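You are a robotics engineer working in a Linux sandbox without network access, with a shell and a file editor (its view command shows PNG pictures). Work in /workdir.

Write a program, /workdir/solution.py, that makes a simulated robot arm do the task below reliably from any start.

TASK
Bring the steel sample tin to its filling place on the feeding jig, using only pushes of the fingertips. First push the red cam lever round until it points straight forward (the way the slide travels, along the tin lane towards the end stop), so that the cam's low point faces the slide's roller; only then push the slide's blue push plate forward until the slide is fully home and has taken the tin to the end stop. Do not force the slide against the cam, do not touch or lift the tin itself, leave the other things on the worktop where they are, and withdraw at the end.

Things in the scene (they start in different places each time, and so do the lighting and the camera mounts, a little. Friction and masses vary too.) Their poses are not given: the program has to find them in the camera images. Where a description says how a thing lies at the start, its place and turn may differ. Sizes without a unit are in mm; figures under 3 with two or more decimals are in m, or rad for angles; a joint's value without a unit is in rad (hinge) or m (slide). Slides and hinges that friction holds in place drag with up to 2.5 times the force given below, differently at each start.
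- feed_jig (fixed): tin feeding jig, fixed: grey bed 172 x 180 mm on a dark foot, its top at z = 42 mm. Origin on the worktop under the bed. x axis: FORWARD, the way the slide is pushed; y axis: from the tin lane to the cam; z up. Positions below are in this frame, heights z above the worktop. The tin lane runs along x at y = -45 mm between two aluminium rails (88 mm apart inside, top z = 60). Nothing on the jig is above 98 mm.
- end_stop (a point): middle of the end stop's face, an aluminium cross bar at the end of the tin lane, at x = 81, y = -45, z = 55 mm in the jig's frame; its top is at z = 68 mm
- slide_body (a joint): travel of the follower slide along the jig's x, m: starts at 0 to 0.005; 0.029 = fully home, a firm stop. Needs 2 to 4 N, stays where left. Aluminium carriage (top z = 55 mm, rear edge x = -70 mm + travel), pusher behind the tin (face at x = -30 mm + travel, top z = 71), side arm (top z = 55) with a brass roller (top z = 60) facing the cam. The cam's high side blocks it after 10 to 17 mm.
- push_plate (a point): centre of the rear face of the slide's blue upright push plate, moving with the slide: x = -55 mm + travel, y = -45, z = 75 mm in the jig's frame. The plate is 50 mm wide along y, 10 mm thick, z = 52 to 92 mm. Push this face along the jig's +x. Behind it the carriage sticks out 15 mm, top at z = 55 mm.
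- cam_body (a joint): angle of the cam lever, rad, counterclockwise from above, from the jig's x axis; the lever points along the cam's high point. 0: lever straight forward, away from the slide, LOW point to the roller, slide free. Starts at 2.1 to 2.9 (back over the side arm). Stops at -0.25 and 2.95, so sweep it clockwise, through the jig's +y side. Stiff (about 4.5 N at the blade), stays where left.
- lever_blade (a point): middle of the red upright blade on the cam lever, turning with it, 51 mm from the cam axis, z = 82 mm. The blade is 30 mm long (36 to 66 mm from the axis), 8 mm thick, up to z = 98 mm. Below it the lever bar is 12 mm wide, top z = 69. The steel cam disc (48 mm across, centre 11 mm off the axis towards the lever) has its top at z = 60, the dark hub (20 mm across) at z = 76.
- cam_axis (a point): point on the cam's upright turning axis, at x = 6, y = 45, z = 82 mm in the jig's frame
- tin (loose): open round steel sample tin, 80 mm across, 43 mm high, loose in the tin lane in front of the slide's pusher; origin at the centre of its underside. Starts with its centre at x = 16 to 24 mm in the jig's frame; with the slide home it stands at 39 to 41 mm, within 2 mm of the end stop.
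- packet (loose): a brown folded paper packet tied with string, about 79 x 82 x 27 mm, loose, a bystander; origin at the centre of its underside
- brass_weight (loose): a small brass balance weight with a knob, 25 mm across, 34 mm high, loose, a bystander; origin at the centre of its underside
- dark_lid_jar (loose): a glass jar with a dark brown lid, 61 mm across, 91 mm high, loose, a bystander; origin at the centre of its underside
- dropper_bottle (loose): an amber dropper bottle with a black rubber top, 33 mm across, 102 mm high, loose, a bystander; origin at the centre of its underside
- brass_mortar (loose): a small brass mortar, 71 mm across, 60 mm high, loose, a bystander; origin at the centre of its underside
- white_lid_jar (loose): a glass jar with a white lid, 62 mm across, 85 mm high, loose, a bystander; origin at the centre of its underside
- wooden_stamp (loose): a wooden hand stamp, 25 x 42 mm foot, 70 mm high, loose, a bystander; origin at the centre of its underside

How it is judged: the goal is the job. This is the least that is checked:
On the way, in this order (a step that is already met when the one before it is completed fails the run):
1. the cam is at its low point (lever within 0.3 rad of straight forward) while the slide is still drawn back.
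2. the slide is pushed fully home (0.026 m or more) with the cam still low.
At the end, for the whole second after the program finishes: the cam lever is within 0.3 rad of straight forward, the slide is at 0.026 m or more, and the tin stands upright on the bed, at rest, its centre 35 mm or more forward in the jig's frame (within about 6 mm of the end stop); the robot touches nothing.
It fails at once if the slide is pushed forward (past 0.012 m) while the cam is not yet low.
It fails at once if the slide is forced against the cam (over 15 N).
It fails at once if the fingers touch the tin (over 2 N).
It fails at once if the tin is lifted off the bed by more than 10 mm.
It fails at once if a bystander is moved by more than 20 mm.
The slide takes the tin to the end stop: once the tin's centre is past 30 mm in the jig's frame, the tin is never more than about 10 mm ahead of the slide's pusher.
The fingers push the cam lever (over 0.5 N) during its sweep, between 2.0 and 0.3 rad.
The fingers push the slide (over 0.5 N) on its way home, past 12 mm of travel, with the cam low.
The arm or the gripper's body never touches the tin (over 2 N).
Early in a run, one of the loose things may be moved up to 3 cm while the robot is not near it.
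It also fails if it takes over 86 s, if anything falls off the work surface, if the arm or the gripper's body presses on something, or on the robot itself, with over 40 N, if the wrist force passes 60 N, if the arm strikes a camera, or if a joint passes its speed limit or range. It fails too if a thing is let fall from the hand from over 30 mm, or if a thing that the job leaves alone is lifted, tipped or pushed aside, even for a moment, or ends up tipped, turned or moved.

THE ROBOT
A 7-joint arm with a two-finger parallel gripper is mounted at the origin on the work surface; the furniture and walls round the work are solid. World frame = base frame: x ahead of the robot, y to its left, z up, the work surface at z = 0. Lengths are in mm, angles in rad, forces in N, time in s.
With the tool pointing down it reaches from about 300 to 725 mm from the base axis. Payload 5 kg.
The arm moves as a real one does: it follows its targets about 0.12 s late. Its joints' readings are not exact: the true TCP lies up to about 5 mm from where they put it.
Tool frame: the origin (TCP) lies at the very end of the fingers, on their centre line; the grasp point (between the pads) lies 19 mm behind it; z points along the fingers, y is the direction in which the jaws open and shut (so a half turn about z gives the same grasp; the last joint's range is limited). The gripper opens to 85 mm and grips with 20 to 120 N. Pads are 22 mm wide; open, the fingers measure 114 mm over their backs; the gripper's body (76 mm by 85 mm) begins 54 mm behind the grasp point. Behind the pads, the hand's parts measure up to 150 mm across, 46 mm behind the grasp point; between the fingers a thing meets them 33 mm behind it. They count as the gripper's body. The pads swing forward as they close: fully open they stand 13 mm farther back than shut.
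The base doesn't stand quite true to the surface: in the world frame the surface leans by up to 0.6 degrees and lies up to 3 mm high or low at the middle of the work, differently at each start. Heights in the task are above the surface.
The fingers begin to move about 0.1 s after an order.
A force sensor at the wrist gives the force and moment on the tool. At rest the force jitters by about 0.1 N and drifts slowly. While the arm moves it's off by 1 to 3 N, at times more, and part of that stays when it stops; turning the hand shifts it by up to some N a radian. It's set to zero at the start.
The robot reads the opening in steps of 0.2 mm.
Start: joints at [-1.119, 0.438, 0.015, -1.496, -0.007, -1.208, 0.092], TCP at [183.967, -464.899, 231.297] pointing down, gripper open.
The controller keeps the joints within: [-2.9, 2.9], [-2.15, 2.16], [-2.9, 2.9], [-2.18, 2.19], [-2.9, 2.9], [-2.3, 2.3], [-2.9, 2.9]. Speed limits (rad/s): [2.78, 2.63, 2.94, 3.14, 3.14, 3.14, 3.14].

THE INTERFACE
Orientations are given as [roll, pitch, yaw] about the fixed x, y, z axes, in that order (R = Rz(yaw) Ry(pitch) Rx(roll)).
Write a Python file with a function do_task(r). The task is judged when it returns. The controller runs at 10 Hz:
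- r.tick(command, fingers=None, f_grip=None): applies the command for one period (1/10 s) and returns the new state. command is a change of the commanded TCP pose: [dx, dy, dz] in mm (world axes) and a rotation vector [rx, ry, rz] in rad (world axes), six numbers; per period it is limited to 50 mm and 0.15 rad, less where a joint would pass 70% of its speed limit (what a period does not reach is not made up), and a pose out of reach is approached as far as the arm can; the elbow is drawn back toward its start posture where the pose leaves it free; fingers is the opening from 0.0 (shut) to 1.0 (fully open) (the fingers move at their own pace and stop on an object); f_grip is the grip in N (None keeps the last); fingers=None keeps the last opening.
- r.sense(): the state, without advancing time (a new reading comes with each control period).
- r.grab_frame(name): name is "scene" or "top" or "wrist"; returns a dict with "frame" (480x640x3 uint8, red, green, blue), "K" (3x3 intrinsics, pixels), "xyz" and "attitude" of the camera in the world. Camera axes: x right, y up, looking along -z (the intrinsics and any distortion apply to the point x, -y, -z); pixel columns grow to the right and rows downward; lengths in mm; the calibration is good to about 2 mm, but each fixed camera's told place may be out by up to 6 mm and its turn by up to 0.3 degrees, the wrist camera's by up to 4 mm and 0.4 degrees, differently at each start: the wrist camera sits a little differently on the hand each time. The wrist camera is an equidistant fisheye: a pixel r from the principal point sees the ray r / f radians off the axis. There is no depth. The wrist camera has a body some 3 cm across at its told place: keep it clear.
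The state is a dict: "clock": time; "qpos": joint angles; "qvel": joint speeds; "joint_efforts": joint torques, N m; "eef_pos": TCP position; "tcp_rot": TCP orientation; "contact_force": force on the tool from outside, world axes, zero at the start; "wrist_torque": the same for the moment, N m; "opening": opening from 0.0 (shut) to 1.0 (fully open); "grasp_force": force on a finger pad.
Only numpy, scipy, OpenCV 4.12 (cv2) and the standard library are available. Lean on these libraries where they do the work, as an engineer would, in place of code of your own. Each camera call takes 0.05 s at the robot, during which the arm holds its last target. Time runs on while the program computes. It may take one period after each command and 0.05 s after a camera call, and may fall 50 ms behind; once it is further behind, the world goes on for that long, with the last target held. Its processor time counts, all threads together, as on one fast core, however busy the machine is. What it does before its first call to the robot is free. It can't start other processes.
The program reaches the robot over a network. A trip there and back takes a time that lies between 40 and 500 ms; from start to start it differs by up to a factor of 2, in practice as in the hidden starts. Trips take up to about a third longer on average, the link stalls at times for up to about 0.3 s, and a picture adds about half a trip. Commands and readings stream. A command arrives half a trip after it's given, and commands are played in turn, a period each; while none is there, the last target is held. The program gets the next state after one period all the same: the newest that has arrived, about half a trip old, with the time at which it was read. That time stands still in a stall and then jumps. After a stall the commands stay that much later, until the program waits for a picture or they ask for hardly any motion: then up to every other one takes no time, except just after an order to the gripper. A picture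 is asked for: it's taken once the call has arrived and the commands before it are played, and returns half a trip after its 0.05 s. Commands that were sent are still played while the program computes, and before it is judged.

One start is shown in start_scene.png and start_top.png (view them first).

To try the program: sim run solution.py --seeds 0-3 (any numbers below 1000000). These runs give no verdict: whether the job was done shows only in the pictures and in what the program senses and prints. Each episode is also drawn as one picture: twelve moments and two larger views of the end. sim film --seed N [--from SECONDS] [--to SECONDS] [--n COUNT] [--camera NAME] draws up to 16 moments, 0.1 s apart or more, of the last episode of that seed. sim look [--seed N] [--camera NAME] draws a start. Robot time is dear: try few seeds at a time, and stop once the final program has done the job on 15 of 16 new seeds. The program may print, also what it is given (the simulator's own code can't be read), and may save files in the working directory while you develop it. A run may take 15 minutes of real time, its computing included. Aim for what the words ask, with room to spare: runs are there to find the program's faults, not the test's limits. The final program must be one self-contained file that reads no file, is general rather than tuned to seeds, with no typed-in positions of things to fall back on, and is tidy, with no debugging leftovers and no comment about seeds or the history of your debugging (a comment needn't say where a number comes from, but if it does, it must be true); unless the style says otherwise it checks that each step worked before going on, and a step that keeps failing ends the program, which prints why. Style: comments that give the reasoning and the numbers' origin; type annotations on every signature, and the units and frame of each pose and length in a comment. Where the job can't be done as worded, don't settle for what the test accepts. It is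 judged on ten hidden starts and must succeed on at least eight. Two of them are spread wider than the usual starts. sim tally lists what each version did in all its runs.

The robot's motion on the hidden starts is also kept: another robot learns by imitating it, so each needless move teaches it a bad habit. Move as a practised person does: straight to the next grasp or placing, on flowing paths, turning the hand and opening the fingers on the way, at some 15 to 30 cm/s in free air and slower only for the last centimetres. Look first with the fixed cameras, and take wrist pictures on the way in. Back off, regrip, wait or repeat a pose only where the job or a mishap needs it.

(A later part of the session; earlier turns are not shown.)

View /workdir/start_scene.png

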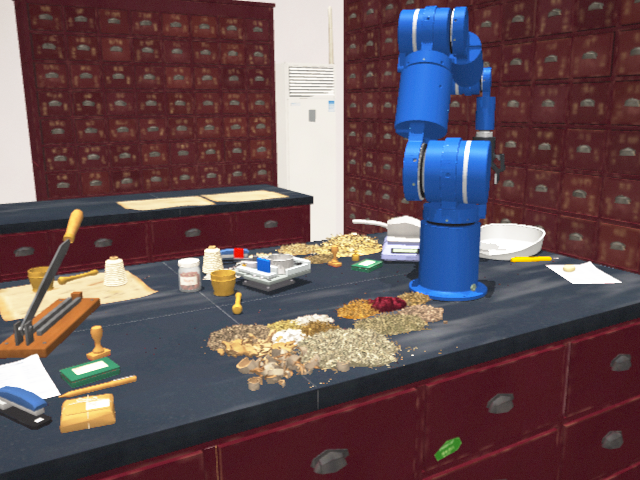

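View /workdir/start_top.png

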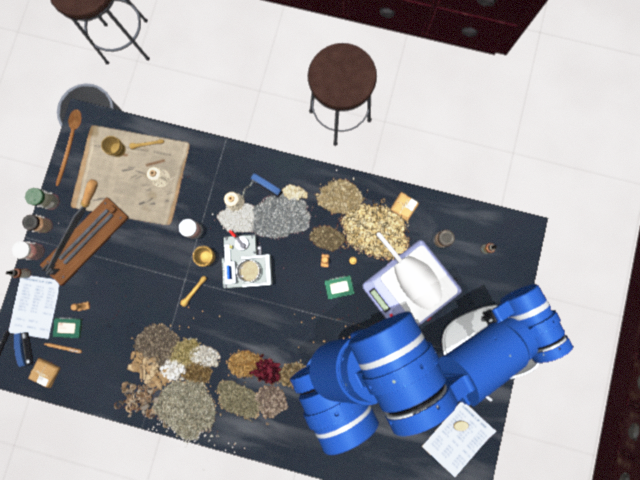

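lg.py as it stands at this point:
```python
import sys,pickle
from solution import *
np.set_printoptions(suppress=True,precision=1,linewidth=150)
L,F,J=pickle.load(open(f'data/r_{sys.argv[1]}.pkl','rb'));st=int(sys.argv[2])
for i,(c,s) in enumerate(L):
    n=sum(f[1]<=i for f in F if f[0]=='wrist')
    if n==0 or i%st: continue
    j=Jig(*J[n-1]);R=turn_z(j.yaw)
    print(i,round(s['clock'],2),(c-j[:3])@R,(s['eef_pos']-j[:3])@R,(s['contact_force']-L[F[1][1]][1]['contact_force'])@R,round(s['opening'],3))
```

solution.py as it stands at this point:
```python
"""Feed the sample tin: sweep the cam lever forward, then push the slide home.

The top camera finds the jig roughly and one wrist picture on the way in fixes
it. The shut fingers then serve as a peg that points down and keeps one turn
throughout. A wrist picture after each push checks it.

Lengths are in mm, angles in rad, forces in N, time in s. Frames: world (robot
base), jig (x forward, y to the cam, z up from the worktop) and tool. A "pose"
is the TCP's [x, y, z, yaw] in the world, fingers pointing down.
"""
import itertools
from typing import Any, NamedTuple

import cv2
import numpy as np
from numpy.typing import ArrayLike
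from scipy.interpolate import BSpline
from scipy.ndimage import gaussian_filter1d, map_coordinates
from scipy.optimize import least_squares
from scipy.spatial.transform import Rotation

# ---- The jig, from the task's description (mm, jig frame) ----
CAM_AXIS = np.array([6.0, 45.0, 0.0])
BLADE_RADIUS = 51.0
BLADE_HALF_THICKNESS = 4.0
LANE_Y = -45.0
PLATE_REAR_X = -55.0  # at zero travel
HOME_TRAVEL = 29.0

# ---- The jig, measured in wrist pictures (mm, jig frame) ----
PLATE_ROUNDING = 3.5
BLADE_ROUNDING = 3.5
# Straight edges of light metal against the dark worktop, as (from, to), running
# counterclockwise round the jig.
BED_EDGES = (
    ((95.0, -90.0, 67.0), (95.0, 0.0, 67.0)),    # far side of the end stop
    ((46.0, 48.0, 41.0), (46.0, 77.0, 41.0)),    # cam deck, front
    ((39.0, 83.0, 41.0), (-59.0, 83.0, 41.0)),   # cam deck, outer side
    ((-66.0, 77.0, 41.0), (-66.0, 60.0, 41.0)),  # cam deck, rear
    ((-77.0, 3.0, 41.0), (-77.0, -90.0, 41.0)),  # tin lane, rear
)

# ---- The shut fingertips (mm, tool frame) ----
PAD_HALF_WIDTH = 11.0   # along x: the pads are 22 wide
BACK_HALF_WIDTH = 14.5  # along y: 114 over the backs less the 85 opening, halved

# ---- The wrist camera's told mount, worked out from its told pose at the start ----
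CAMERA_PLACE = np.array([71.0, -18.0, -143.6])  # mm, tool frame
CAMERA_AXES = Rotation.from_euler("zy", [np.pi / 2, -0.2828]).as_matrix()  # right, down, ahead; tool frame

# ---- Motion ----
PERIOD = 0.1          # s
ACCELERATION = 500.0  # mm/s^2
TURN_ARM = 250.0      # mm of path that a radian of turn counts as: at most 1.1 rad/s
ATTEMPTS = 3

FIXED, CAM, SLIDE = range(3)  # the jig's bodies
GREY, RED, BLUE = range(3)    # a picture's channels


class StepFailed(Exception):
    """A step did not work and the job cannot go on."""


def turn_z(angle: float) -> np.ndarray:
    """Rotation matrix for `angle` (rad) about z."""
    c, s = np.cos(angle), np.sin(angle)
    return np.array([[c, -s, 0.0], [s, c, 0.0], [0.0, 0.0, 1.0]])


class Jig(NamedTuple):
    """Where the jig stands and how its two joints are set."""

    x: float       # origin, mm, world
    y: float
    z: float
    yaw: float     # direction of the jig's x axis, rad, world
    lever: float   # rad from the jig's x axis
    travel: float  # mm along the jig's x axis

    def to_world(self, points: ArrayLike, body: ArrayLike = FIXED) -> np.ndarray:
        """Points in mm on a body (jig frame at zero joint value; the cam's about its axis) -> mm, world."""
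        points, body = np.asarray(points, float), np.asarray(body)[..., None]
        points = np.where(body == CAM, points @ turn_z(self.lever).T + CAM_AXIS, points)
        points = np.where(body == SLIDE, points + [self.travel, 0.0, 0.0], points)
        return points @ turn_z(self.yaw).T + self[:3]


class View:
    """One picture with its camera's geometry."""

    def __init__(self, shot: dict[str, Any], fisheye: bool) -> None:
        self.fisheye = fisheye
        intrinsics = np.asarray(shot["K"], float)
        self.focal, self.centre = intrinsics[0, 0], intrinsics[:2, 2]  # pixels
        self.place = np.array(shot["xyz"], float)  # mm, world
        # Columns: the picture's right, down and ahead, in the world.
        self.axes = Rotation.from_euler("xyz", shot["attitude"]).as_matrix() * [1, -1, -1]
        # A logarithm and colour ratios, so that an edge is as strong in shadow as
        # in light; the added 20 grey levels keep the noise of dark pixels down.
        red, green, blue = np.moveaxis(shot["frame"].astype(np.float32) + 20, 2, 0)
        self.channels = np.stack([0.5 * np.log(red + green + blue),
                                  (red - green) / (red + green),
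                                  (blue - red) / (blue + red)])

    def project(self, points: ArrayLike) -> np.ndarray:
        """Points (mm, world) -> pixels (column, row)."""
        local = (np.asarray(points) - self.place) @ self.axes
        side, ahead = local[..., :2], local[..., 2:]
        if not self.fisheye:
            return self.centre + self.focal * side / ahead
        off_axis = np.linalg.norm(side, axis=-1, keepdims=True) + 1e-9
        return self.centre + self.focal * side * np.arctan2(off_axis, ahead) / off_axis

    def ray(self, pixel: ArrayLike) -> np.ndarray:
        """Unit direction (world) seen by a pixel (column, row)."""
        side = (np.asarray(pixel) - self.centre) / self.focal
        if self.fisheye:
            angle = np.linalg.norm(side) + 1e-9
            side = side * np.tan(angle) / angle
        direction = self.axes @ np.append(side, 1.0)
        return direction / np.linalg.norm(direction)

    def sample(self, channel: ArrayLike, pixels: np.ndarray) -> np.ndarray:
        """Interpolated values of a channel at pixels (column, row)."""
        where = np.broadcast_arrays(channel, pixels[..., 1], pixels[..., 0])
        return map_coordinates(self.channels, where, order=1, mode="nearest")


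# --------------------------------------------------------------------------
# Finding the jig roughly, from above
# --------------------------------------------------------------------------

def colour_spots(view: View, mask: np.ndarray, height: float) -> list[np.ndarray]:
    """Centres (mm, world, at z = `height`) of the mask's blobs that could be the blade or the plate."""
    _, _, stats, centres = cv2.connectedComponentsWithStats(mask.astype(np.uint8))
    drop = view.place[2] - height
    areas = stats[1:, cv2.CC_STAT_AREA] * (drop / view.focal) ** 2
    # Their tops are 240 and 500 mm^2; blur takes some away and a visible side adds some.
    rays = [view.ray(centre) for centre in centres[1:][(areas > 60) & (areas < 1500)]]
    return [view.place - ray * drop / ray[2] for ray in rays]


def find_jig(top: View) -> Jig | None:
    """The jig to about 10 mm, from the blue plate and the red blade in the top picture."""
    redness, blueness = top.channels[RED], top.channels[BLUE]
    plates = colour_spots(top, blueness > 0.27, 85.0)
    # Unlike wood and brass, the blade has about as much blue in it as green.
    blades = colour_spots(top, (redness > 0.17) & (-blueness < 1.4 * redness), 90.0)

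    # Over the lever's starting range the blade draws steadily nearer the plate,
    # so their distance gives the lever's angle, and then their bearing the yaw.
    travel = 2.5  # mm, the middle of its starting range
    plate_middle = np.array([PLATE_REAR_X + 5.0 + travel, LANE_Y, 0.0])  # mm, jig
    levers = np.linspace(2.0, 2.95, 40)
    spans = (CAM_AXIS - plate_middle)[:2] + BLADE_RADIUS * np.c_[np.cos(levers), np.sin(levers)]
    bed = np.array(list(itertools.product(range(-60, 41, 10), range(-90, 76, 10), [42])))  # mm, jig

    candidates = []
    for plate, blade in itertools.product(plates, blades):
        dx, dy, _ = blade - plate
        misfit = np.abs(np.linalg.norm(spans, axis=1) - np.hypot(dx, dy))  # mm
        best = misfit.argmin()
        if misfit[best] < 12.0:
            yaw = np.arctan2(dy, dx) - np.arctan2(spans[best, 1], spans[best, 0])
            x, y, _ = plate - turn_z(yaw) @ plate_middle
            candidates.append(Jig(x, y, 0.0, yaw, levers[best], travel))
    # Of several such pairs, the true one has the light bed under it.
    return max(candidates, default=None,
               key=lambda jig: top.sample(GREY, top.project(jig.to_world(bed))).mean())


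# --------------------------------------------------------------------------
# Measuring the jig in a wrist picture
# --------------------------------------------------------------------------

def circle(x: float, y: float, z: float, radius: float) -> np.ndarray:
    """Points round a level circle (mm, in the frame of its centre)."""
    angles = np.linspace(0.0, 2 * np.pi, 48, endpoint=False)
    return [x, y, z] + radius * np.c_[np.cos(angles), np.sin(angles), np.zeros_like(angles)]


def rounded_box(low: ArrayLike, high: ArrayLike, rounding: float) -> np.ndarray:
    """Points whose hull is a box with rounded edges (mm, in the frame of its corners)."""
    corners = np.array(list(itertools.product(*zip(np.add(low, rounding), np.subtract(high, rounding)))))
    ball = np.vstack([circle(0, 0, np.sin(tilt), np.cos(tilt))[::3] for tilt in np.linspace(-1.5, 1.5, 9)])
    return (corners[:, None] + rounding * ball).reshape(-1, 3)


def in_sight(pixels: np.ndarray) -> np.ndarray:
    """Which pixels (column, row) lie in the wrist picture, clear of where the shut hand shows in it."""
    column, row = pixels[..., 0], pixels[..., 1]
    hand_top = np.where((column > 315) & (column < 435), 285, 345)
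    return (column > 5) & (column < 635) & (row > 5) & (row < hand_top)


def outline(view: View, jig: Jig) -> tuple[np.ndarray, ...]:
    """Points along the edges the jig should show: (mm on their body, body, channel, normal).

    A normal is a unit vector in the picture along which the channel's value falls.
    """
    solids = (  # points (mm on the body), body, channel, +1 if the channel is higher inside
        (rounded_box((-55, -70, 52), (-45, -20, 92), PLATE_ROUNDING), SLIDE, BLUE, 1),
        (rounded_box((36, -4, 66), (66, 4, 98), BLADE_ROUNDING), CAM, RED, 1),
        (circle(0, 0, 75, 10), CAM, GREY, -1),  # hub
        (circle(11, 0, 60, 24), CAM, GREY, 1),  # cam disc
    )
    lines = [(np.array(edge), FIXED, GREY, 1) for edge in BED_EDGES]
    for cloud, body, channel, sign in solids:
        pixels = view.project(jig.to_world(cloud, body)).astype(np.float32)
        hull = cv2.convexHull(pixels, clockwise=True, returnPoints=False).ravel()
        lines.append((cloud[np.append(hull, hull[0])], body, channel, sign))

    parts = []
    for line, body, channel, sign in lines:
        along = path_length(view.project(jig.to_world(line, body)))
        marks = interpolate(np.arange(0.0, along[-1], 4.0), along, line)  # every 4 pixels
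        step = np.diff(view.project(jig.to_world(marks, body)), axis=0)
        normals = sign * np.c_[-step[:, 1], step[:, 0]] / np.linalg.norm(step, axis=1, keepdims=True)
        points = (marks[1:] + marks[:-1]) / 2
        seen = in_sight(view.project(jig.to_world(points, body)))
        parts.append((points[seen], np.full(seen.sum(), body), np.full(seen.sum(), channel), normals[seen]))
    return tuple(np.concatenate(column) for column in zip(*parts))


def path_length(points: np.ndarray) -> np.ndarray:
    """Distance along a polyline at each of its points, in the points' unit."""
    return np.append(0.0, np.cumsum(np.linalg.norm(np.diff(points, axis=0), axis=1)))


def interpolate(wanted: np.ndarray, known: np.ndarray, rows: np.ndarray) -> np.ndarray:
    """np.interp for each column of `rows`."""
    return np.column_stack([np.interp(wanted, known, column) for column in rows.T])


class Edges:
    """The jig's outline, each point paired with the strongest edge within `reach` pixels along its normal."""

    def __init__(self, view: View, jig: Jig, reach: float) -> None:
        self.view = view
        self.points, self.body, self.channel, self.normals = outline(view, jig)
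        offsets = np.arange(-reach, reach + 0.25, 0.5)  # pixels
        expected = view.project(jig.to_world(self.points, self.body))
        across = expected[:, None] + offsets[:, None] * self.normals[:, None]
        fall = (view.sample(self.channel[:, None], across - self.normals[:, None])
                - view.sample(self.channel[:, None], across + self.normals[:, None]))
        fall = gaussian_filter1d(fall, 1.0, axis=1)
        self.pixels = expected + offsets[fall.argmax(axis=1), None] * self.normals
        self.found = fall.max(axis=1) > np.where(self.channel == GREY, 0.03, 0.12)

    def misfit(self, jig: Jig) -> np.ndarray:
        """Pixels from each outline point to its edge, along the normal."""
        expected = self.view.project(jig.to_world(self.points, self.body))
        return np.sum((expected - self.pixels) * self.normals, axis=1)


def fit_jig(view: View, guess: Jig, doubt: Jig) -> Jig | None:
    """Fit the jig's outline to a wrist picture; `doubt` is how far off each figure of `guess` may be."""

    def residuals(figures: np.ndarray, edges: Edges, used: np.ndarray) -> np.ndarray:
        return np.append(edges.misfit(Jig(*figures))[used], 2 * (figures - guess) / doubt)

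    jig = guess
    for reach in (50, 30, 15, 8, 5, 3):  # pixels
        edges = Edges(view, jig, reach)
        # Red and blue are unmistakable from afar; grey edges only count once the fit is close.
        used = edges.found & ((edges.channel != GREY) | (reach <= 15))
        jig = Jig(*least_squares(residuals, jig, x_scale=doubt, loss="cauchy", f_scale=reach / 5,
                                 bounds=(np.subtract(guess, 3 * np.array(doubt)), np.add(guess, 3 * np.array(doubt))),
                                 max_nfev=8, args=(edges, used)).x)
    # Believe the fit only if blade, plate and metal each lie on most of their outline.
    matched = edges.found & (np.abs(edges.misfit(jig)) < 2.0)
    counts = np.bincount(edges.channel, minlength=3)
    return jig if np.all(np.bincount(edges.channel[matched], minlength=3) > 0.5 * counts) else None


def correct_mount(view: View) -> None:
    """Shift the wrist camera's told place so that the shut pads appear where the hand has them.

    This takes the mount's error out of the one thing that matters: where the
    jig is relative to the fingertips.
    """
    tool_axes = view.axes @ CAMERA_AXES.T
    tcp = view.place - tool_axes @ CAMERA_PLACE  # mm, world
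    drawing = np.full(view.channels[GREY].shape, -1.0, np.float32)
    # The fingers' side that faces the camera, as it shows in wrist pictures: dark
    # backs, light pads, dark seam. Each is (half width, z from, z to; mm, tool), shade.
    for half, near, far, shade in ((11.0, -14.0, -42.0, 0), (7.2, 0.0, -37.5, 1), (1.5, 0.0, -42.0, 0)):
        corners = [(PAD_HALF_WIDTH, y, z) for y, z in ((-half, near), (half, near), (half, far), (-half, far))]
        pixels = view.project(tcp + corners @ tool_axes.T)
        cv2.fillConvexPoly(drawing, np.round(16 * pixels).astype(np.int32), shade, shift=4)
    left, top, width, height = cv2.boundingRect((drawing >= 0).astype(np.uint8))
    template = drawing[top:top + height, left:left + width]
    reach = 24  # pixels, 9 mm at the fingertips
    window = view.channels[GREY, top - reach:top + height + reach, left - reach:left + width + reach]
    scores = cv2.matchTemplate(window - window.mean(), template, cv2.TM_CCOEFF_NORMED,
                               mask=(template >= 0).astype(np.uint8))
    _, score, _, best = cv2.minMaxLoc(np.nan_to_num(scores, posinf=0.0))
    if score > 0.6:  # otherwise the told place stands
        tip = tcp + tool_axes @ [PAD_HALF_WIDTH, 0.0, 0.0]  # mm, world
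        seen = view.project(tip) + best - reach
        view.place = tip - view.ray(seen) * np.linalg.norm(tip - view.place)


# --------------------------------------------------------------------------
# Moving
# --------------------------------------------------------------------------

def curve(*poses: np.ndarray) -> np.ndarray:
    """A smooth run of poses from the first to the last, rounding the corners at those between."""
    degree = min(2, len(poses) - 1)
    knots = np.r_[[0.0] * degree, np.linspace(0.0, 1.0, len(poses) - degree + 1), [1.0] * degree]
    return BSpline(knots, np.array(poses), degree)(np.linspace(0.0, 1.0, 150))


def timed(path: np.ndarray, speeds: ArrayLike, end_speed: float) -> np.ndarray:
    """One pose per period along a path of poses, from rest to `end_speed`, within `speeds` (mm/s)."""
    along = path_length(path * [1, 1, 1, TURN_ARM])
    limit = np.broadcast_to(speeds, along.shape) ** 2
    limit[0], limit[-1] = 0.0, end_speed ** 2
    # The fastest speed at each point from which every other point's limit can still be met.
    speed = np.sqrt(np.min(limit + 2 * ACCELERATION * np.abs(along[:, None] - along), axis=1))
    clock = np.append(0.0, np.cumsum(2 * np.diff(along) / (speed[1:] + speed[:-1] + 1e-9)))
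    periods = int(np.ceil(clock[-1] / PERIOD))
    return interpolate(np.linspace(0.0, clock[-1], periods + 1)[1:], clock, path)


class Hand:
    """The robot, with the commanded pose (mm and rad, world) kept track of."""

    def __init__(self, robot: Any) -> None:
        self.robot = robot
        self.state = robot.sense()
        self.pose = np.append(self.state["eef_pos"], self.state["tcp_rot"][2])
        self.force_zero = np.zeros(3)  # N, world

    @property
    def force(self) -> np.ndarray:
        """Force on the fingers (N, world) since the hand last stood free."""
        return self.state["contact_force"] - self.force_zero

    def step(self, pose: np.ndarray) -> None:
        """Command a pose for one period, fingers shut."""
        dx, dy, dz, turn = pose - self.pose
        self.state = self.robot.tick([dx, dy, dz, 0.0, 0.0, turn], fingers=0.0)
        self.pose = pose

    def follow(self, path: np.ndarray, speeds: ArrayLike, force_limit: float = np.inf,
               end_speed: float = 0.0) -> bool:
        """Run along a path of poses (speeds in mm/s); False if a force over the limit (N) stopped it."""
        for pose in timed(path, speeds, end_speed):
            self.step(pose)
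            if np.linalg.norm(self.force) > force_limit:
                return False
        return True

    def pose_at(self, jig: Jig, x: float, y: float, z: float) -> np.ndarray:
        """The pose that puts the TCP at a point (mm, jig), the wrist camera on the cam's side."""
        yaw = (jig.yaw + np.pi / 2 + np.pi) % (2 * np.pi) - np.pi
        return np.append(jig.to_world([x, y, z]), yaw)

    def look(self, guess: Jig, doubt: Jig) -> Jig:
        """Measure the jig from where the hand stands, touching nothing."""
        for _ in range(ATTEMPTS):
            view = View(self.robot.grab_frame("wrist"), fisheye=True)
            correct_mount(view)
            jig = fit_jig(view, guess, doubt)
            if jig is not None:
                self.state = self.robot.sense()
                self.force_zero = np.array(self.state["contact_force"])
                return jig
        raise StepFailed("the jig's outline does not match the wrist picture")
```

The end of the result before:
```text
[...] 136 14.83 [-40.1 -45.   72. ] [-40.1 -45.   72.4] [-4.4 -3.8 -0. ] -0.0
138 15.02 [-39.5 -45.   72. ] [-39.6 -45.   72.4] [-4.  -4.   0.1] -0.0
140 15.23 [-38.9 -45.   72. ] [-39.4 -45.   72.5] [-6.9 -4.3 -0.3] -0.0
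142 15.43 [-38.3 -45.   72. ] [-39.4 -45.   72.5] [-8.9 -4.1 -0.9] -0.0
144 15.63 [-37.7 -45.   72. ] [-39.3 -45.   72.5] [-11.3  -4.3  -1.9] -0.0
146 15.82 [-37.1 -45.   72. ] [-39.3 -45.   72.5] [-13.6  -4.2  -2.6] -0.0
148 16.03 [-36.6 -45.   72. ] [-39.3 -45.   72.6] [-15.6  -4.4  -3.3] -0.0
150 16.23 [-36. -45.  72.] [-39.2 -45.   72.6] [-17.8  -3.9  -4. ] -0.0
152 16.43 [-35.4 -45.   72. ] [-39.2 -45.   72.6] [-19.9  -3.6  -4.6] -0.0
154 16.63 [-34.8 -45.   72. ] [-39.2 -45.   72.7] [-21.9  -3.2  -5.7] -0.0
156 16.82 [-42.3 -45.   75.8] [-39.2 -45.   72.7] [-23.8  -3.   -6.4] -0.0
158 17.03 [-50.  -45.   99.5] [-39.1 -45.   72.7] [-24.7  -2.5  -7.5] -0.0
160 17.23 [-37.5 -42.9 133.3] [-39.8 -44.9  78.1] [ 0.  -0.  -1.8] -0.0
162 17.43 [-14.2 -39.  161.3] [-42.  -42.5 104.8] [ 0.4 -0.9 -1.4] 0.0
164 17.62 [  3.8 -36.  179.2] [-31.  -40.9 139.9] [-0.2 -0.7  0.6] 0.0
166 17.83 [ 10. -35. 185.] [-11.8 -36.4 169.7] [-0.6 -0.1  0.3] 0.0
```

View /workdir/pics/film_13_1.png

```bash
cd /workdir; python3 - <<'E'
s=open('solution.py').read()
s=s.replace("BACK_HALF_WIDTH = 14.5  # along y: 114 over the backs less the 85 opening, halved","BACK_HALF_WIDTH = 12.7  # along y, over the fingers' backs: measured by pushing the slide onto its stop")
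s=s.replace("HOME_TRAVEL = 29.0\n","HOME_TRAVEL = 29.0\nTIN_RIM_Z = 85.0      # bed 42 + tin 43\n")
a=s.index('# ---- Motion ----');b=s.index('FIXED, CAM, SLIDE =')
s=s[:a]+'''# ---- Motion ----
PERIOD = 0.1          # s
ACCELERATION = 450.0  # mm/s^2, along the path and round its bends
TURN_ARM = 250.0      # mm of path that a radian of turn counts as: at most 1.1 rad/s
FREE_SPEED = 280.0    # mm/s
SWEEP_SPEED = 80.0    # mm/s, down among the jig's parts
PUSH_SPEED = 40.0     # mm/s, slow enough that the tin does not run ahead of the pusher
SEAT_SPEED = 6.0      # mm/s: readings a third of a second late add 2 mm, some 8 N, on the stop
ARM_STIFFNESS = 4.0   # N/mm at the fingertips, measured against the slide's stop
FORCE_LIMIT = 28.0    # N: over twice the stiffest lever (2.5 x 4.5 N), under half the wrist's 60 N
CLEARANCE = 8.0       # mm to a face the fingers come down beside: the moving arm sways by some 3 mm
SWEEP_Z = 79.0        # fingertips, mm, jig: 10 above the lever bar, 19 below the blade's top
PUSH_Z = 73.0         # fingertips, mm, jig: 18 above the carriage, 19 below the plate's top
OVER_Z = 125.0        # fingertips, mm, jig: well clear of its highest part (98)

# ---- Checks ----
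ATTEMPTS = 3
LEVER_TOLERANCE = 0.15  # rad, half of what the task allows
TRAVEL_TOLERANCE = 1.5  # mm, half of what the task allows
TIN_HOME_X = 37.0       # mm, jig: the tin ends at 39 to 41, less 2 for the measurement

'''+s[b:]
s=s.replace('''    limit[0], limit[-1] = 0.0, end_speed ** 2
''','''    bend = np.linalg.norm(np.gradient(np.gradient(path[:, :3], along, axis=0), along, axis=0), axis=1)  # 1/mm
    limit = np.minimum(np.square(speeds), ACCELERATION / (bend + 1e-9))  # speed squared
    limit[0], limit[-1] = 0.0, end_speed ** 2
''').replace("    limit = np.broadcast_to(speeds, along.shape) ** 2\n","").replace("np.linspace(0.0, 1.0, 150)","np.linspace(0.0, 1.0, 400)")
s=s.replace('''def correct_mount(''','''def find_tin(view: View, jig: Jig) -> float:
    """The x (mm, jig) of the tin's centre: where in the lane its rim shows best as a thin light ring."""
    centres = np.array(list(itertools.product(np.arange(10.0, 46.0), LANE_Y + np.arange(-5.0, 6.0), [TIN_RIM_Z])))
    inner, rim, outer = (view.project(jig.to_world(centres[:, None] + circle(0, 0, 0, radius)))
                         for radius in (37.0, 39.0, 41.0))
    ridge = view.sample(GREY, rim) - np.maximum(view.sample(GREY, inner), view.sample(GREY, outer))
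    # Clipped, so that a whole faint ring counts for more than a few strong edges.
    return float(centres[np.sum(np.clip(ridge, 0.0, 0.04) * in_sight(rim), axis=1).argmax(), 0])


def correct_mount(''')
a=s.index('    def follow(')
s=s[:a]+'''    def follow(self, path: np.ndarray, speeds: ArrayLike, end_speed: float = 0.0) -> bool:
        """Run along a path of poses (speeds in mm/s); False if too much force stopped it."""
        for pose in timed(path, speeds, end_speed):
            self.step(pose)
            if np.linalg.norm(self.force) > FORCE_LIMIT:
                print(f"Stopped by a force of {np.linalg.norm(self.force):.0f} N.")
                return False
        return True

    def retreat(self, jig: Jig, *poses: np.ndarray) -> None:
        """Leave the jig by way of some poses; unguarded, as the late readings still show the push."""
        path = curve(self.pose, *poses)
        for pose in timed(path, speeds_over(jig, path, 2 * SWEEP_SPEED), 0.0):
            self.step(pose)

    def look(self, guesses: list[Jig], doubt: Jig) -> tuple[Jig, View]:
        """Measure the jig from where the hand stands, touching nothing; the likeliest guess comes first."""
        for _ in range(ATTEMPTS):
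            view = View(self.robot.grab_frame("wrist"), fisheye=True)
            correct_mount(view)
            for guess in guesses:
                jig = fit_jig(view, guess, doubt)
                if jig is not None:
                    self.state = self.robot.sense()
                    self.force_zero = np.array(self.state["contact_force"])
                    return jig, view
        raise StepFailed("the jig's outline does not match the wrist picture")


def pose_at(jig: Jig, x: float, y: float, z: float) -> np.ndarray:
    """The pose that puts the TCP at a point (mm, jig), with the wrist camera on the cam's side."""
    # The last joint is mid-range when the tool's x axis points away from the base.
    bearing = np.arctan2(jig.y, jig.x)
    yaw = bearing + (jig.yaw + np.pi / 2 - bearing + np.pi) % (2 * np.pi) - np.pi
    return np.append(jig.to_world([x, y, z]), yaw)


def shifted(pose: np.ndarray, jig: Jig, dx: float, dy: float, dz: float) -> np.ndarray:
    """A pose moved along the jig's axes (mm)."""
    return pose + np.append(turn_z(jig.yaw) @ [dx, dy, dz], 0.0)


def speeds_over(jig: Jig, path: np.ndarray, low_speed: float) -> np.ndarray:
    """Speeds (mm/s) for a path of poses: free high over the jig, falling to `low_speed` at working height."""
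    return np.interp(path[:, 2] - jig.z, [SWEEP_Z, OVER_Z + 40.0], [low_speed, FREE_SPEED])


# --------------------------------------------------------------------------
# The job
# --------------------------------------------------------------------------

def approach(hand: Hand) -> Jig:
    """Find the jig, swing over to it while shutting the fingers, and measure it."""
    for _ in range(ATTEMPTS):
        jig = find_jig(View(hand.robot.grab_frame("top"), fisheye=False))
        if jig is not None:
            break
    else:
        raise StepFailed("the top camera does not show the jig's blue plate and red blade")

    # From here, on the way down to the lever, the whole jig shows beyond the fingers.
    lookout = pose_at(jig, 5.0, -30.0, 185.0)
    # Bow the path outwards, so that the arm swings round its base instead of folding up.
    middle = (hand.pose + lookout) / 2
    middle[:2] *= np.linalg.norm(lookout[:2]) / np.linalg.norm(middle[:2])
    middle[2] = max(hand.pose[2], lookout[2])
    if not hand.follow(curve(hand.pose, middle, lookout), FREE_SPEED):
        raise StepFailed("the hand met something on its way to the jig")
    return hand.look([jig], Jig(x=10.0, y=10.0, z=5.0, yaw=0.1, lever=0.2, travel=2.0))[0]


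def sweep_lever(hand: Hand, jig: Jig) -> Jig:
    """Push the lever clockwise until it points forward; returns the jig as seen afterwards."""
    # The fingers circle the cam axis, trailing the middle of the blade by `trail`.
    trail = BLADE_HALF_THICKNESS + PAD_HALF_WIDTH  # mm
    radius = np.hypot(BLADE_RADIUS, trail)  # mm
    give = 3.5  # mm by which the blade is seen to end short of the commanded place, as the arm yields
    last = np.arcsin((trail - give) / radius)
    for _ in range(ATTEMPTS):
        first = jig.lever + np.arcsin((BLADE_HALF_THICKNESS + BACK_HALF_WIDTH + CLEARANCE) / radius)
        arc = [pose_at(jig, *(CAM_AXIS + [radius * np.cos(angle), radius * np.sin(angle), SWEEP_Z]))
               for angle in np.linspace(first, last, 16)]
        path = curve(hand.pose, shifted(arc[0], jig, 0.0, 0.0, OVER_Z + 10.0 - SWEEP_Z), *arc)
        hand.follow(path, speeds_over(jig, path, SWEEP_SPEED))

        # Ease off the blade and hop towards the plate; the top of the hop has the lever in view.
        hand.retreat(jig, shifted(hand.pose, jig, 0.0, CLEARANCE, 0.0),
                     shifted(hand.pose, jig, 0.0, CLEARANCE, OVER_Z + 10.0 - SWEEP_Z),
                     pose_at(jig, -25.0, -25.0, OVER_Z + 10.0))
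        jig, _ = hand.look([jig._replace(lever=lever) for lever in np.arange(0.0, 3.0, 0.4)],
                           Jig(x=2.0, y=2.0, z=2.0, yaw=0.02, lever=0.2, travel=2.0))
        print(f"Lever at {jig.lever:.2f} rad, slide at {jig.travel:.1f} mm.")
        # Too far is harmless: the lever's own stop, at -0.25 rad, still leaves the cam low.
        if jig.lever < LEVER_TOLERANCE:
            return jig
    raise StepFailed(f"the lever stays at {jig.lever:.2f} rad, so the slide was left alone")


def seat_slide(hand: Hand, jig: Jig) -> None:
    """Creep on from about home until the force rises above the slide's drag: the firm stop."""
    forward = turn_z(jig.yaw)[:, 0]
    drag = max(-hand.force @ forward, 0.0)  # N; readings come late, so this one is still from the stroke
    rise = 4.0  # N, more than the sensor's 3 N error in motion
    reach = (drag + rise) / ARM_STIFFNESS + 4.0  # mm: the arm's give, and room for the camera's error
    for _ in range(int(reach / (SEAT_SPEED * PERIOD))):
        hand.step(shifted(hand.pose, jig, SEAT_SPEED * PERIOD, 0.0, 0.0))
        if -hand.force @ forward > min(drag + rise, FORCE_LIMIT):
            return


def push_slide(hand: Hand, jig: Jig) -> None:
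    """Push the slide home, withdraw upwards, and check from there that it took the tin along."""
    touch_x = PLATE_REAR_X - BACK_HALF_WIDTH  # TCP, mm, jig, on the plate at zero travel
    for _ in range(ATTEMPTS):
        behind_x = touch_x + jig.travel - CLEARANCE
        path = curve(hand.pose,
                     pose_at(jig, behind_x, LANE_Y, OVER_Z + 5.0),
                     pose_at(jig, behind_x, LANE_Y, PUSH_Z),
                     pose_at(jig, touch_x + jig.travel, LANE_Y, PUSH_Z),
                     pose_at(jig, touch_x + HOME_TRAVEL, LANE_Y, PUSH_Z))
        if hand.follow(path, speeds_over(jig, path, PUSH_SPEED), SEAT_SPEED):
            seat_slide(hand, jig)

        # Back off far enough to unload the arm before rising past the plate.
        hand.retreat(jig, shifted(hand.pose, jig, -1.5 * CLEARANCE, 0.0, 0.0),
                     shifted(hand.pose, jig, -1.5 * CLEARANCE, 0.0, 30.0),
                     shifted(hand.pose, jig, -1.5 * CLEARANCE, 0.0, 120.0))
        jig, view = hand.look([jig._replace(travel=travel) for travel in (HOME_TRAVEL, jig.travel)],
                              Jig(x=2.0, y=2.0, z=2.0, yaw=0.02, lever=0.2, travel=10.0))
        tin_x = find_tin(view, jig)
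        print(f"Lever at {jig.lever:.2f} rad, slide at {jig.travel:.1f} mm, tin at {tin_x:.0f} mm.")
        if jig.lever > 2 * LEVER_TOLERANCE:
            raise StepFailed("the lever has turned back from straight forward")
        if jig.travel > HOME_TRAVEL - TRAVEL_TOLERANCE:
            if tin_x < TIN_HOME_X:
                raise StepFailed("the slide is home but the tin is not seen at the end stop")
            return
    raise StepFailed(f"the slide stays at {jig.travel:.1f} mm, short of home")


def do_task(r: Any) -> None:
    """Bring the tin to its filling place."""
    hand = Hand(r)
    try:
        jig = approach(hand)
        jig = sweep_lever(hand, jig)
        push_slide(hand, jig)
    except StepFailed as failure:
        print(f"Gave up: {failure}.")
    else:
        print("Done: the tin is at its filling place.")
'''
open('solution.py','w').write(s)
E
cat solution.py logwrap.py > dev.py; sim run dev.py --seeds 2-5; python3 lg.py 356783 1
```

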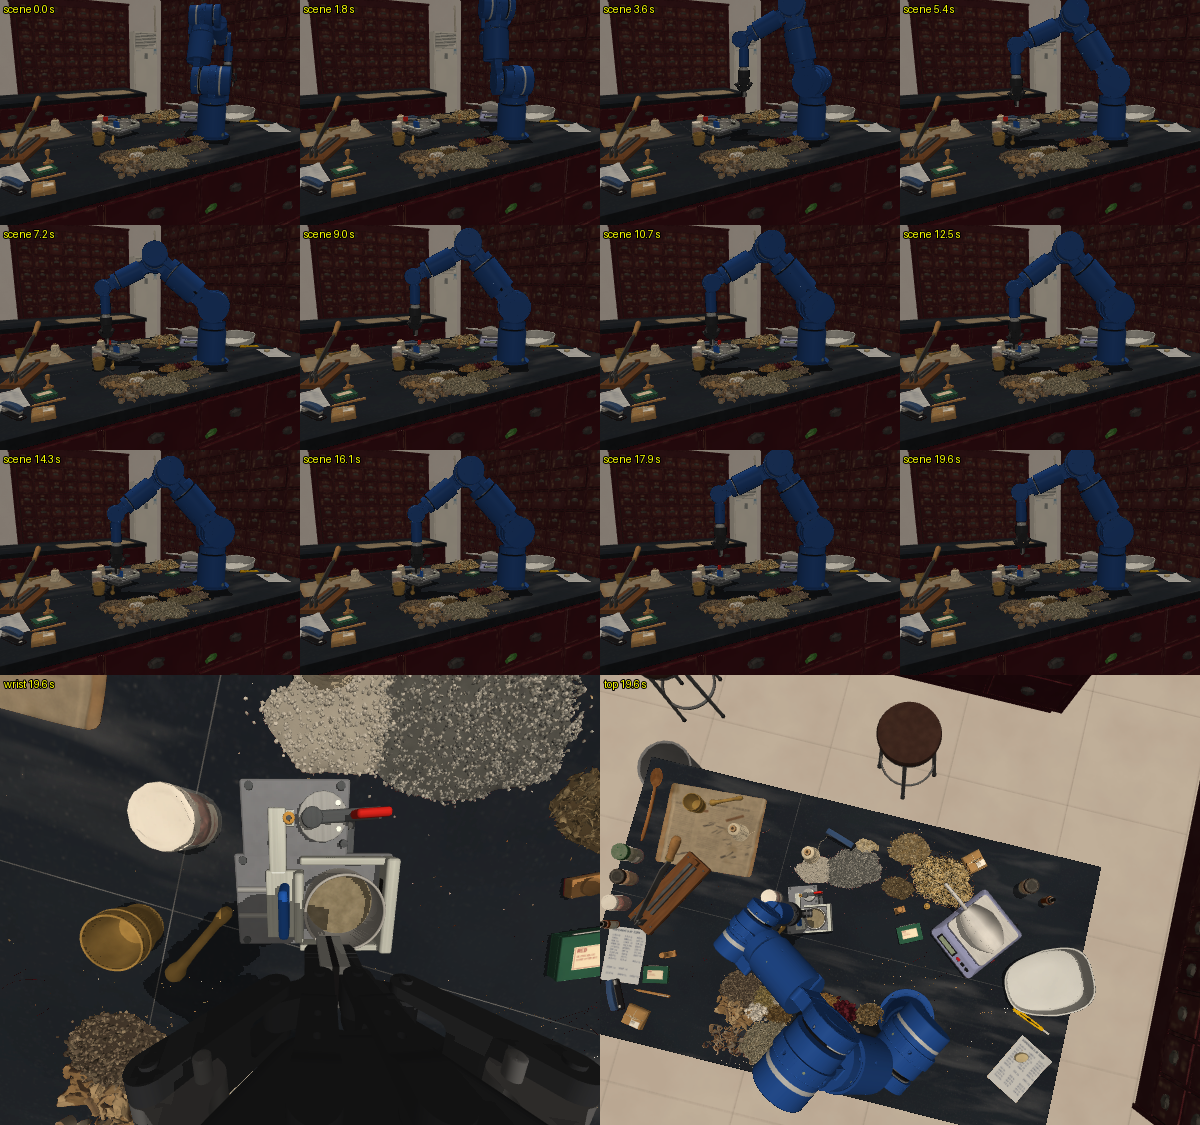

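```text
seed 2: ran (14.85 s)
  peaks (forces smoothed over 0.04 s; joint_speed as a share of its limit): {'wrist_N': 19.69, 'joint_speed': 0.2}
  printed:
    mount [ 4.4 -1.8  2.1]
    fit [440.99, 299.26, -2.52, -1.86, 2.3, 2.79]
    fit [440.67, 298.55, -2.63, -1.86, 0.0, 3.36]
    Lever at 0.00 rad, slide at 3.4 mm.
    fit [440.54, 298.55, -3.08, -1.86, 0.01, 29.14]
    Lever at 0.01 rad, slide at 29.1 mm, tin at 39 mm.
    Done: the tin is at its filling place.
    log 329034 t0 0.35
seed 3: ran (14.74 s)
  peaks (forces smoothed over 0.04 s; joint_speed as a share of its limit): {'wrist_N': 20.51, 'joint_speed': 0.21}
  printed:
    mount [ 2.3 -1.8  1.2]
    fit [392.17, 294.87, -3.12, -1.66, 2.69, 0.42]
    fit [392.21, 293.78, -3.53, -1.67, 0.06, 0.65]
    Lever at 0.06 rad, slide at 0.7 mm.
    fit [391.41, 294.29, -3.65, -1.66, 0.06, 29.38]
    Lever at 0.06 rad, slide at 29.4 mm, tin at 39 mm.
    Done: the tin is at its filling place.
    log 331497 t0 0.2917
seed 4: ran (14.75 s)
  peaks (forces smoothed over 0.04 s; joint_speed as a share of its limit): {'wrist_N': 18.9, 'joint_speed': 0.2}
  printed:
    mount [-0.  -1.1  0.1]
    fit [456.85, 251.33, -1.79, -1.85, 2.78, 1.95]
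    fit [456.57, 250.2, -1.65, -1.86, 0.03, 2.27]
    Lever at 0.03 rad, slide at 2.3 mm.
    fit [456.97, 250.8, -2.25, -1.86, 0.03, 28.74]
    Lever at 0.03 rad, slide at 28.7 mm, tin at 39 mm.
    Done: the tin is at its filling place.
    log 356783 t0 0.3083
seed 5: ran (14.54 s)
  peaks (forces smoothed over 0.04 s; joint_speed as a share of its limit): {'wrist_N': 20.32, 'joint_speed': 0.21}
  printed:
    mount [-2.1 -2.2 -0.6]
    fit [432.07, 302.95, -0.93, -1.78, 2.12, 4.69]
    fit [432.66, 302.14, -1.79, -1.78, -0.01, 5.04]
    Lever at -0.01 rad, slide at 5.0 mm.
    fit [432.28, 302.61, -2.19, -1.78, 0.0, 29.27]
    Lever at 0.00 rad, slide at 29.3 mm, tin at 39 mm.
    Done: the tin is at its filling place.
    log 322433 t0 0.325
seed 2 drawn, picture: /workdir/pics/film_17_2.png
seed 3 drawn, picture: /workdir/pics/film_17_3.png
seed 4 drawn, picture: /workdir/pics/film_17_4.png
seed 5 drawn, picture: /workdir/pics/film_17_5.png
4 run
36 4.36 [  9.8 -33.  184.7] [ 13.  -35.2 187.5] [0. 0. 0.] 0.0
37 4.46 [  7.5 -30.  182.6] [ 12.9 -35.1 187.7] [ 0.1  0.  -0.3] 0.0
38 4.56 [  1.6 -22.6 177.3] [ 11.7 -34.2 187.6] [-0.6 -0.6 -0.6] 0.0
39 4.66 [ -6.3 -12.5 169.7] [  9.5 -31.4 186.1] [-0.6  0.8 -0.2] 0.0
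40 4.77 [-16.4   0.2 159.4] [  6.7 -26.9 182.5] [1.2 0.6 1. ] 0.0
41 4.87 [-27.9  14.8 146.3] [ -0.  -20.8 176.7] [-1.5  0.4  2.1] 0.0
42 4.97 [-37.3  26.7 133.2] [ -8.9 -11.  168.4] [ 0.  -1.5 -0.1] 0.0
43 5.06 [-43.6  34.6 121.3] [-18.4   0.3 158.5] [-1.8 -1.3 -0.9] 0.0
44 5.17 [-46.5  38.3 110.9] [-29.8  14.  144.1] [-1.   0.5 -0.5] 0.0
45 5.26 [-46.8  38.8  99.7] [-36.7  22.8 131. ] [ 0.6  1.4 -0.2] 0.0
46 5.37 [-46.8  39.6  88.6] [-42.6  30.7 116.9] [-0.3 -1.6 -0.3] 0.0
47 5.47 [-46.8  41.4  81.2] [-44.7  35.9 106.3] [ 1.1 -0.7 -1.2] 0.0
48 5.57 [-46.9  44.4  79. ] [-46.9  39.8  98.5] [-0.7  0.4  0.7] 0.0
49 5.67 [-46.6  50.5  79. ] [-48.   42.   90.6] [0.3 0.6 0.6] 0.0
50 5.76 [-45.2  58.2  79. ] [-46.8  42.5  83.5] [-0.1  0.8  0.7] 0.0
51 5.87 [-42.7  65.6  79. ] [-44.6  43.2  78.1] [ 1.3 -0.6 -0.9] 0.0
52 5.97 [-39.2  72.5  79. ] [-48.6  50.   78.5] [ 2.5 -8.8 -2.6] 0.0
53 6.07 [-34.6  78.9  79. ] [-47.8  57.7  79.3] [ 1.9 -9.3 -0.3] 0.0
54 6.16 [-29.2  84.5  79. ] [-45.3  64.4  79. ] [  1.1 -10.8   1.4] 0.0
55 6.26 [-23.   89.2  79. ] [-41.7  71.4  78.8] [ -0.6 -11.    0.8] -0.0
56 6.37 [-16.2  93.   79. ] [-37.1  78.2  78.8] [ -2.3 -10.8   0.2] -0.0
57 6.47 [-8.9 95.8 79. ] [-31.9  83.8  78.8] [-2.6 -9.7 -0.9] -0.0
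58 6.56 [-1.2 97.4 79. ] [-26.2  88.   78.8] [-5.2 -8.4 -0.1] -0.0
59 6.66 [ 6.5 97.9 79. ] [-19.8  92.5  78.9] [-5.  -8.1  0.2] -0.0
60 6.76 [14.3 97.2 79. ] [-12.1  95.6  77.9] [-7.5 -4.4  5.2] -0.0
61 6.87 [21.9 95.4 79. ] [-3.6 97.2 75.8] [-9.7 -2.7  7.3] -0.0
62 6.97 [29.2 92.5 79. ] [ 4.1 97.  75.5] [-10.7  -3.7   3.4] -0.0
63 7.07 [35.9 88.6 79. ] [11.4 95.9 75.5] [-10.2  -3.9  -0.1] -0.0
64 7.16 [42.  83.7 79. ] [18.3 94.4 75.6] [-10.4  -1.8  -1.1] -0.0
65 7.26 [47.3 78.  79. ] [25.6 92.  75.8] [-11.1  -0.4  -0.6] -0.0
66 7.37 [51.7 71.6 79. ] [33.2 88.2 76. ] [-10.    1.8  -0.9] -0.0
67 7.46 [55.  64.5 79. ] [39.7 84.7 76.1] [-10.    2.4   0.1] -0.0
68 7.56 [57.2 58.6 79. ] [46.6 80.5 76.3] [-9.9  4.6 -0.5] -0.0
69 7.66 [57.9 56.5 79. ] [51.8 74.9 76.5] [-9.8  5.4 -0.6] -0.0
70 7.77 [57.9 58.4 79.5] [55.5 67.8 76.7] [-6.6  6.7 -1.1] -0.0
71 7.86 [57.9 61.8 83.9] [57.5 62.9 77.1] [-6.3  6.6 -2.6] -0.0
72 7.96 [57.9 63.8 93.2] [58.4 61.1 77.5] [-4.8  6.2 -3.8] -0.0
73 8.06 [ 57.9  64.5 104. ] [58.9 61.2 77.6] [-1.   1.9 -1.4] -0.0
74 8.16 [ 57.4  63.9 111.4] [58.9 61.1 80.7] [ 1.1  4.5 -4. ] 0.0
75 8.27 [ 54.1  60.4 117.7] [57.7 62.1 91.6] [-0.3  0.   0.2] 0.0
76 8.37 [ 47.2  53.  123.5] [ 56.5  64.2 104.4] [-0.5 -1.   0.3] 0.0
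77 8.47 [ 37.   42.  128.1] [ 56.8  64.6 114. ] [-0.3 -1.   0.6] 0.0
78 8.57 [ 23.8  27.7 131.4] [ 55.7  61.6 120.2] [ 1.1 -0.5 -0.6] 0.0
79 8.67 [  9.2  11.9 133.5] [ 47.9  53.2 125. ] [-0.2  1.3  0. ] 0.0
80 8.77 [ -3.1  -1.4 134.4] [ 34.   41.5 130. ] [-0.8  1.  -0.6] 0.0
81 8.86 [-12.7 -11.7 134.8] [ 19.3  29.2 134.2] [-0.3 -0.3  0.4] 0.0
82 8.97 [-19.5 -19.1 135. ] [  3.4  12.8 136.9] [-1.7  2.2 -0.1] 0.0
83 9.07 [-23.6 -23.5 135. ] [ -8.7  -0.9 137.7] [-0.7 -0.5  0.9] 0.0
84 9.16 [-25. -25. 135.] [-16.8 -10.7 137.6] [-0.1 -0.3  0.8] 0.0
85 9.57 [-28.  -25.9 134.6] [-26.2 -23.8 136.8] [0.3 0.  0.1] 0.0
86 9.66 [-33.7 -28.3 133.9] [-26.1 -23.9 136.8] [0.1 0.3 0.5] 0.0
87 9.77 [-43.2 -32.3 132. ] [-26.2 -24.3 136.6] [0.3 0.1 0.3] 0.0
88 9.87 [-55.8 -37.6 127.5] [-27.2 -27.2 136.1] [ 1.5 -0.3  0.5] 0.0
89 9.96 [-65.8 -41.8 120.6] [-32.8 -30.2 134.9] [ 2.1 -0.3  0.3] 0.0
90 10.06 [-71.4 -44.1 112.3] [-44.2 -33.3 132.4] [ 1.  -0.6 -0. ] 0.0
91 10.16 [-73.4 -45.  102.3] [-55.1 -37.5 126.9] [-0.2 -0.4  0. ] 0.0
92 10.26 [-73.3 -45.   93.4] [-61.4 -42.5 119.1] [-0.4 -0.1 -0. ] 0.0
93 10.36 [-73.1 -45.   86.7] [-68.6 -45.2 110.2] [-0.8 -0.2 -1.7] 0.0
94 10.46 [-72.6 -45.   81.5] [-73.6 -44.8 102.2] [ 0.3 -0.4 -0.4] 0.0
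95 10.56 [-72.  -45.   77.5] [-75.9 -44.4  94.5] [ 0.2  0.9 -0.6] 0.0
96 10.66 [-70.7 -45.   73.9] [-75.  -45.9  86.9] [ 0.5 -0.3 -0.1] 0.0
97 10.77 [-68.2 -45.   73. ] [-74.4 -46.8  81.1] [ 0.5  0.1 -0.5] 0.0
98 10.87 [-64.4 -45.   73. ] [-72.9 -45.5  77.5] [-0.  -0.4  0.2] 0.0
99 10.96 [-60.5 -45.   73. ] [-70.2 -44.3  74.9] [-0.1  0.6  0.2] 0.0
100 11.06 [-56.7 -45.   73. ] [-66.9 -44.6  72.9] [-1.1 -0.4  0.6] 0.0
101 11.16 [-52.8 -45.   73. ] [-63.7 -45.9  70.5] [-3.9  1.7  3.5] -0.0
102 11.26 [-49. -45.  73.] [-60.  -47.1  69.5] [-4.   3.2 -0.8] -0.0
103 11.35 [-45.1 -45.   73. ] [-56.8 -47.6  70.6] [-4.3 -0.1 -4.4] -0.0
104 11.46 [-41.3 -45.   73. ] [-52.8 -47.1  72.3] [-4.5 -1.5 -2.8] -0.0
105 11.56 [-38.7 -45.   73. ] [-48.8 -46.2  73.2] [-4.1 -3.3 -1.9] -0.0
106 11.67 [-38.1 -45.   73. ] [-44.2 -45.5  73.4] [-4.6 -3.  -0.5] -0.0
107 11.76 [-37.5 -45.   73. ] [-40.7 -45.3  73.4] [-4.4 -3.4 -0.8] -0.0
108 11.86 [-36.9 -45.   73. ] [-39.5 -45.3  73.6] [-9.9 -4.  -4.1] -0.0
109 11.96 [-38.9 -45.   73.1] [-39.5 -45.3  73.6] [-12.4  -3.5  -4.7] -0.0
110 12.07 [-44.1 -45.   75. ] [-39.4 -45.2  73.6] [-15.8  -5.8  -2.1] -0.0
111 12.16 [-47.8 -45.   80.4] [-39.4 -45.2  73.6] [-17.9  -6.   -3.4] -0.0
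112 12.26 [-48.9 -45.   90.1] [-39.6 -45.   73.8] [-8.9 -6.6 -5.2] -0.0
113 12.36 [-48.9 -45.  104. ] [-40.5 -43.8  76.4] [0.5 0.3 0. ] 0.0
114 12.46 [-48.9 -45.  121.8] [-43.7 -43.3  81.4] [-0.1  0.2 -0.5] 0.0
115 12.57 [-48.9 -45.  142.8] [-45.2 -44.2  90.9] [-0.  -0.2 -0.8] 0.0
116 12.66 [-48.9 -45.  160.9] [-45.6 -44.4 104.7] [-0.7  0.2 -0.2] 0.0
117 12.77 [-48.9 -45.  174.9] [-45.6 -43.7 125.5] [-0.6 -0.3 -0.2] 0.0
118 12.86 [-48.9 -45.  185. ] [-46.  -42.9 144.5] [-0.9 -0.3  0.1] 0.0
119 12.97 [-48.9 -45.  191. ] [-46.3 -42.2 164.3] [-0.4 -0.2  1.4] 0.0
120 13.07 [-48.9 -45.  193. ] [-46.4 -42.3 178. ] [-0.4  0.2  0.6] 0.0
```

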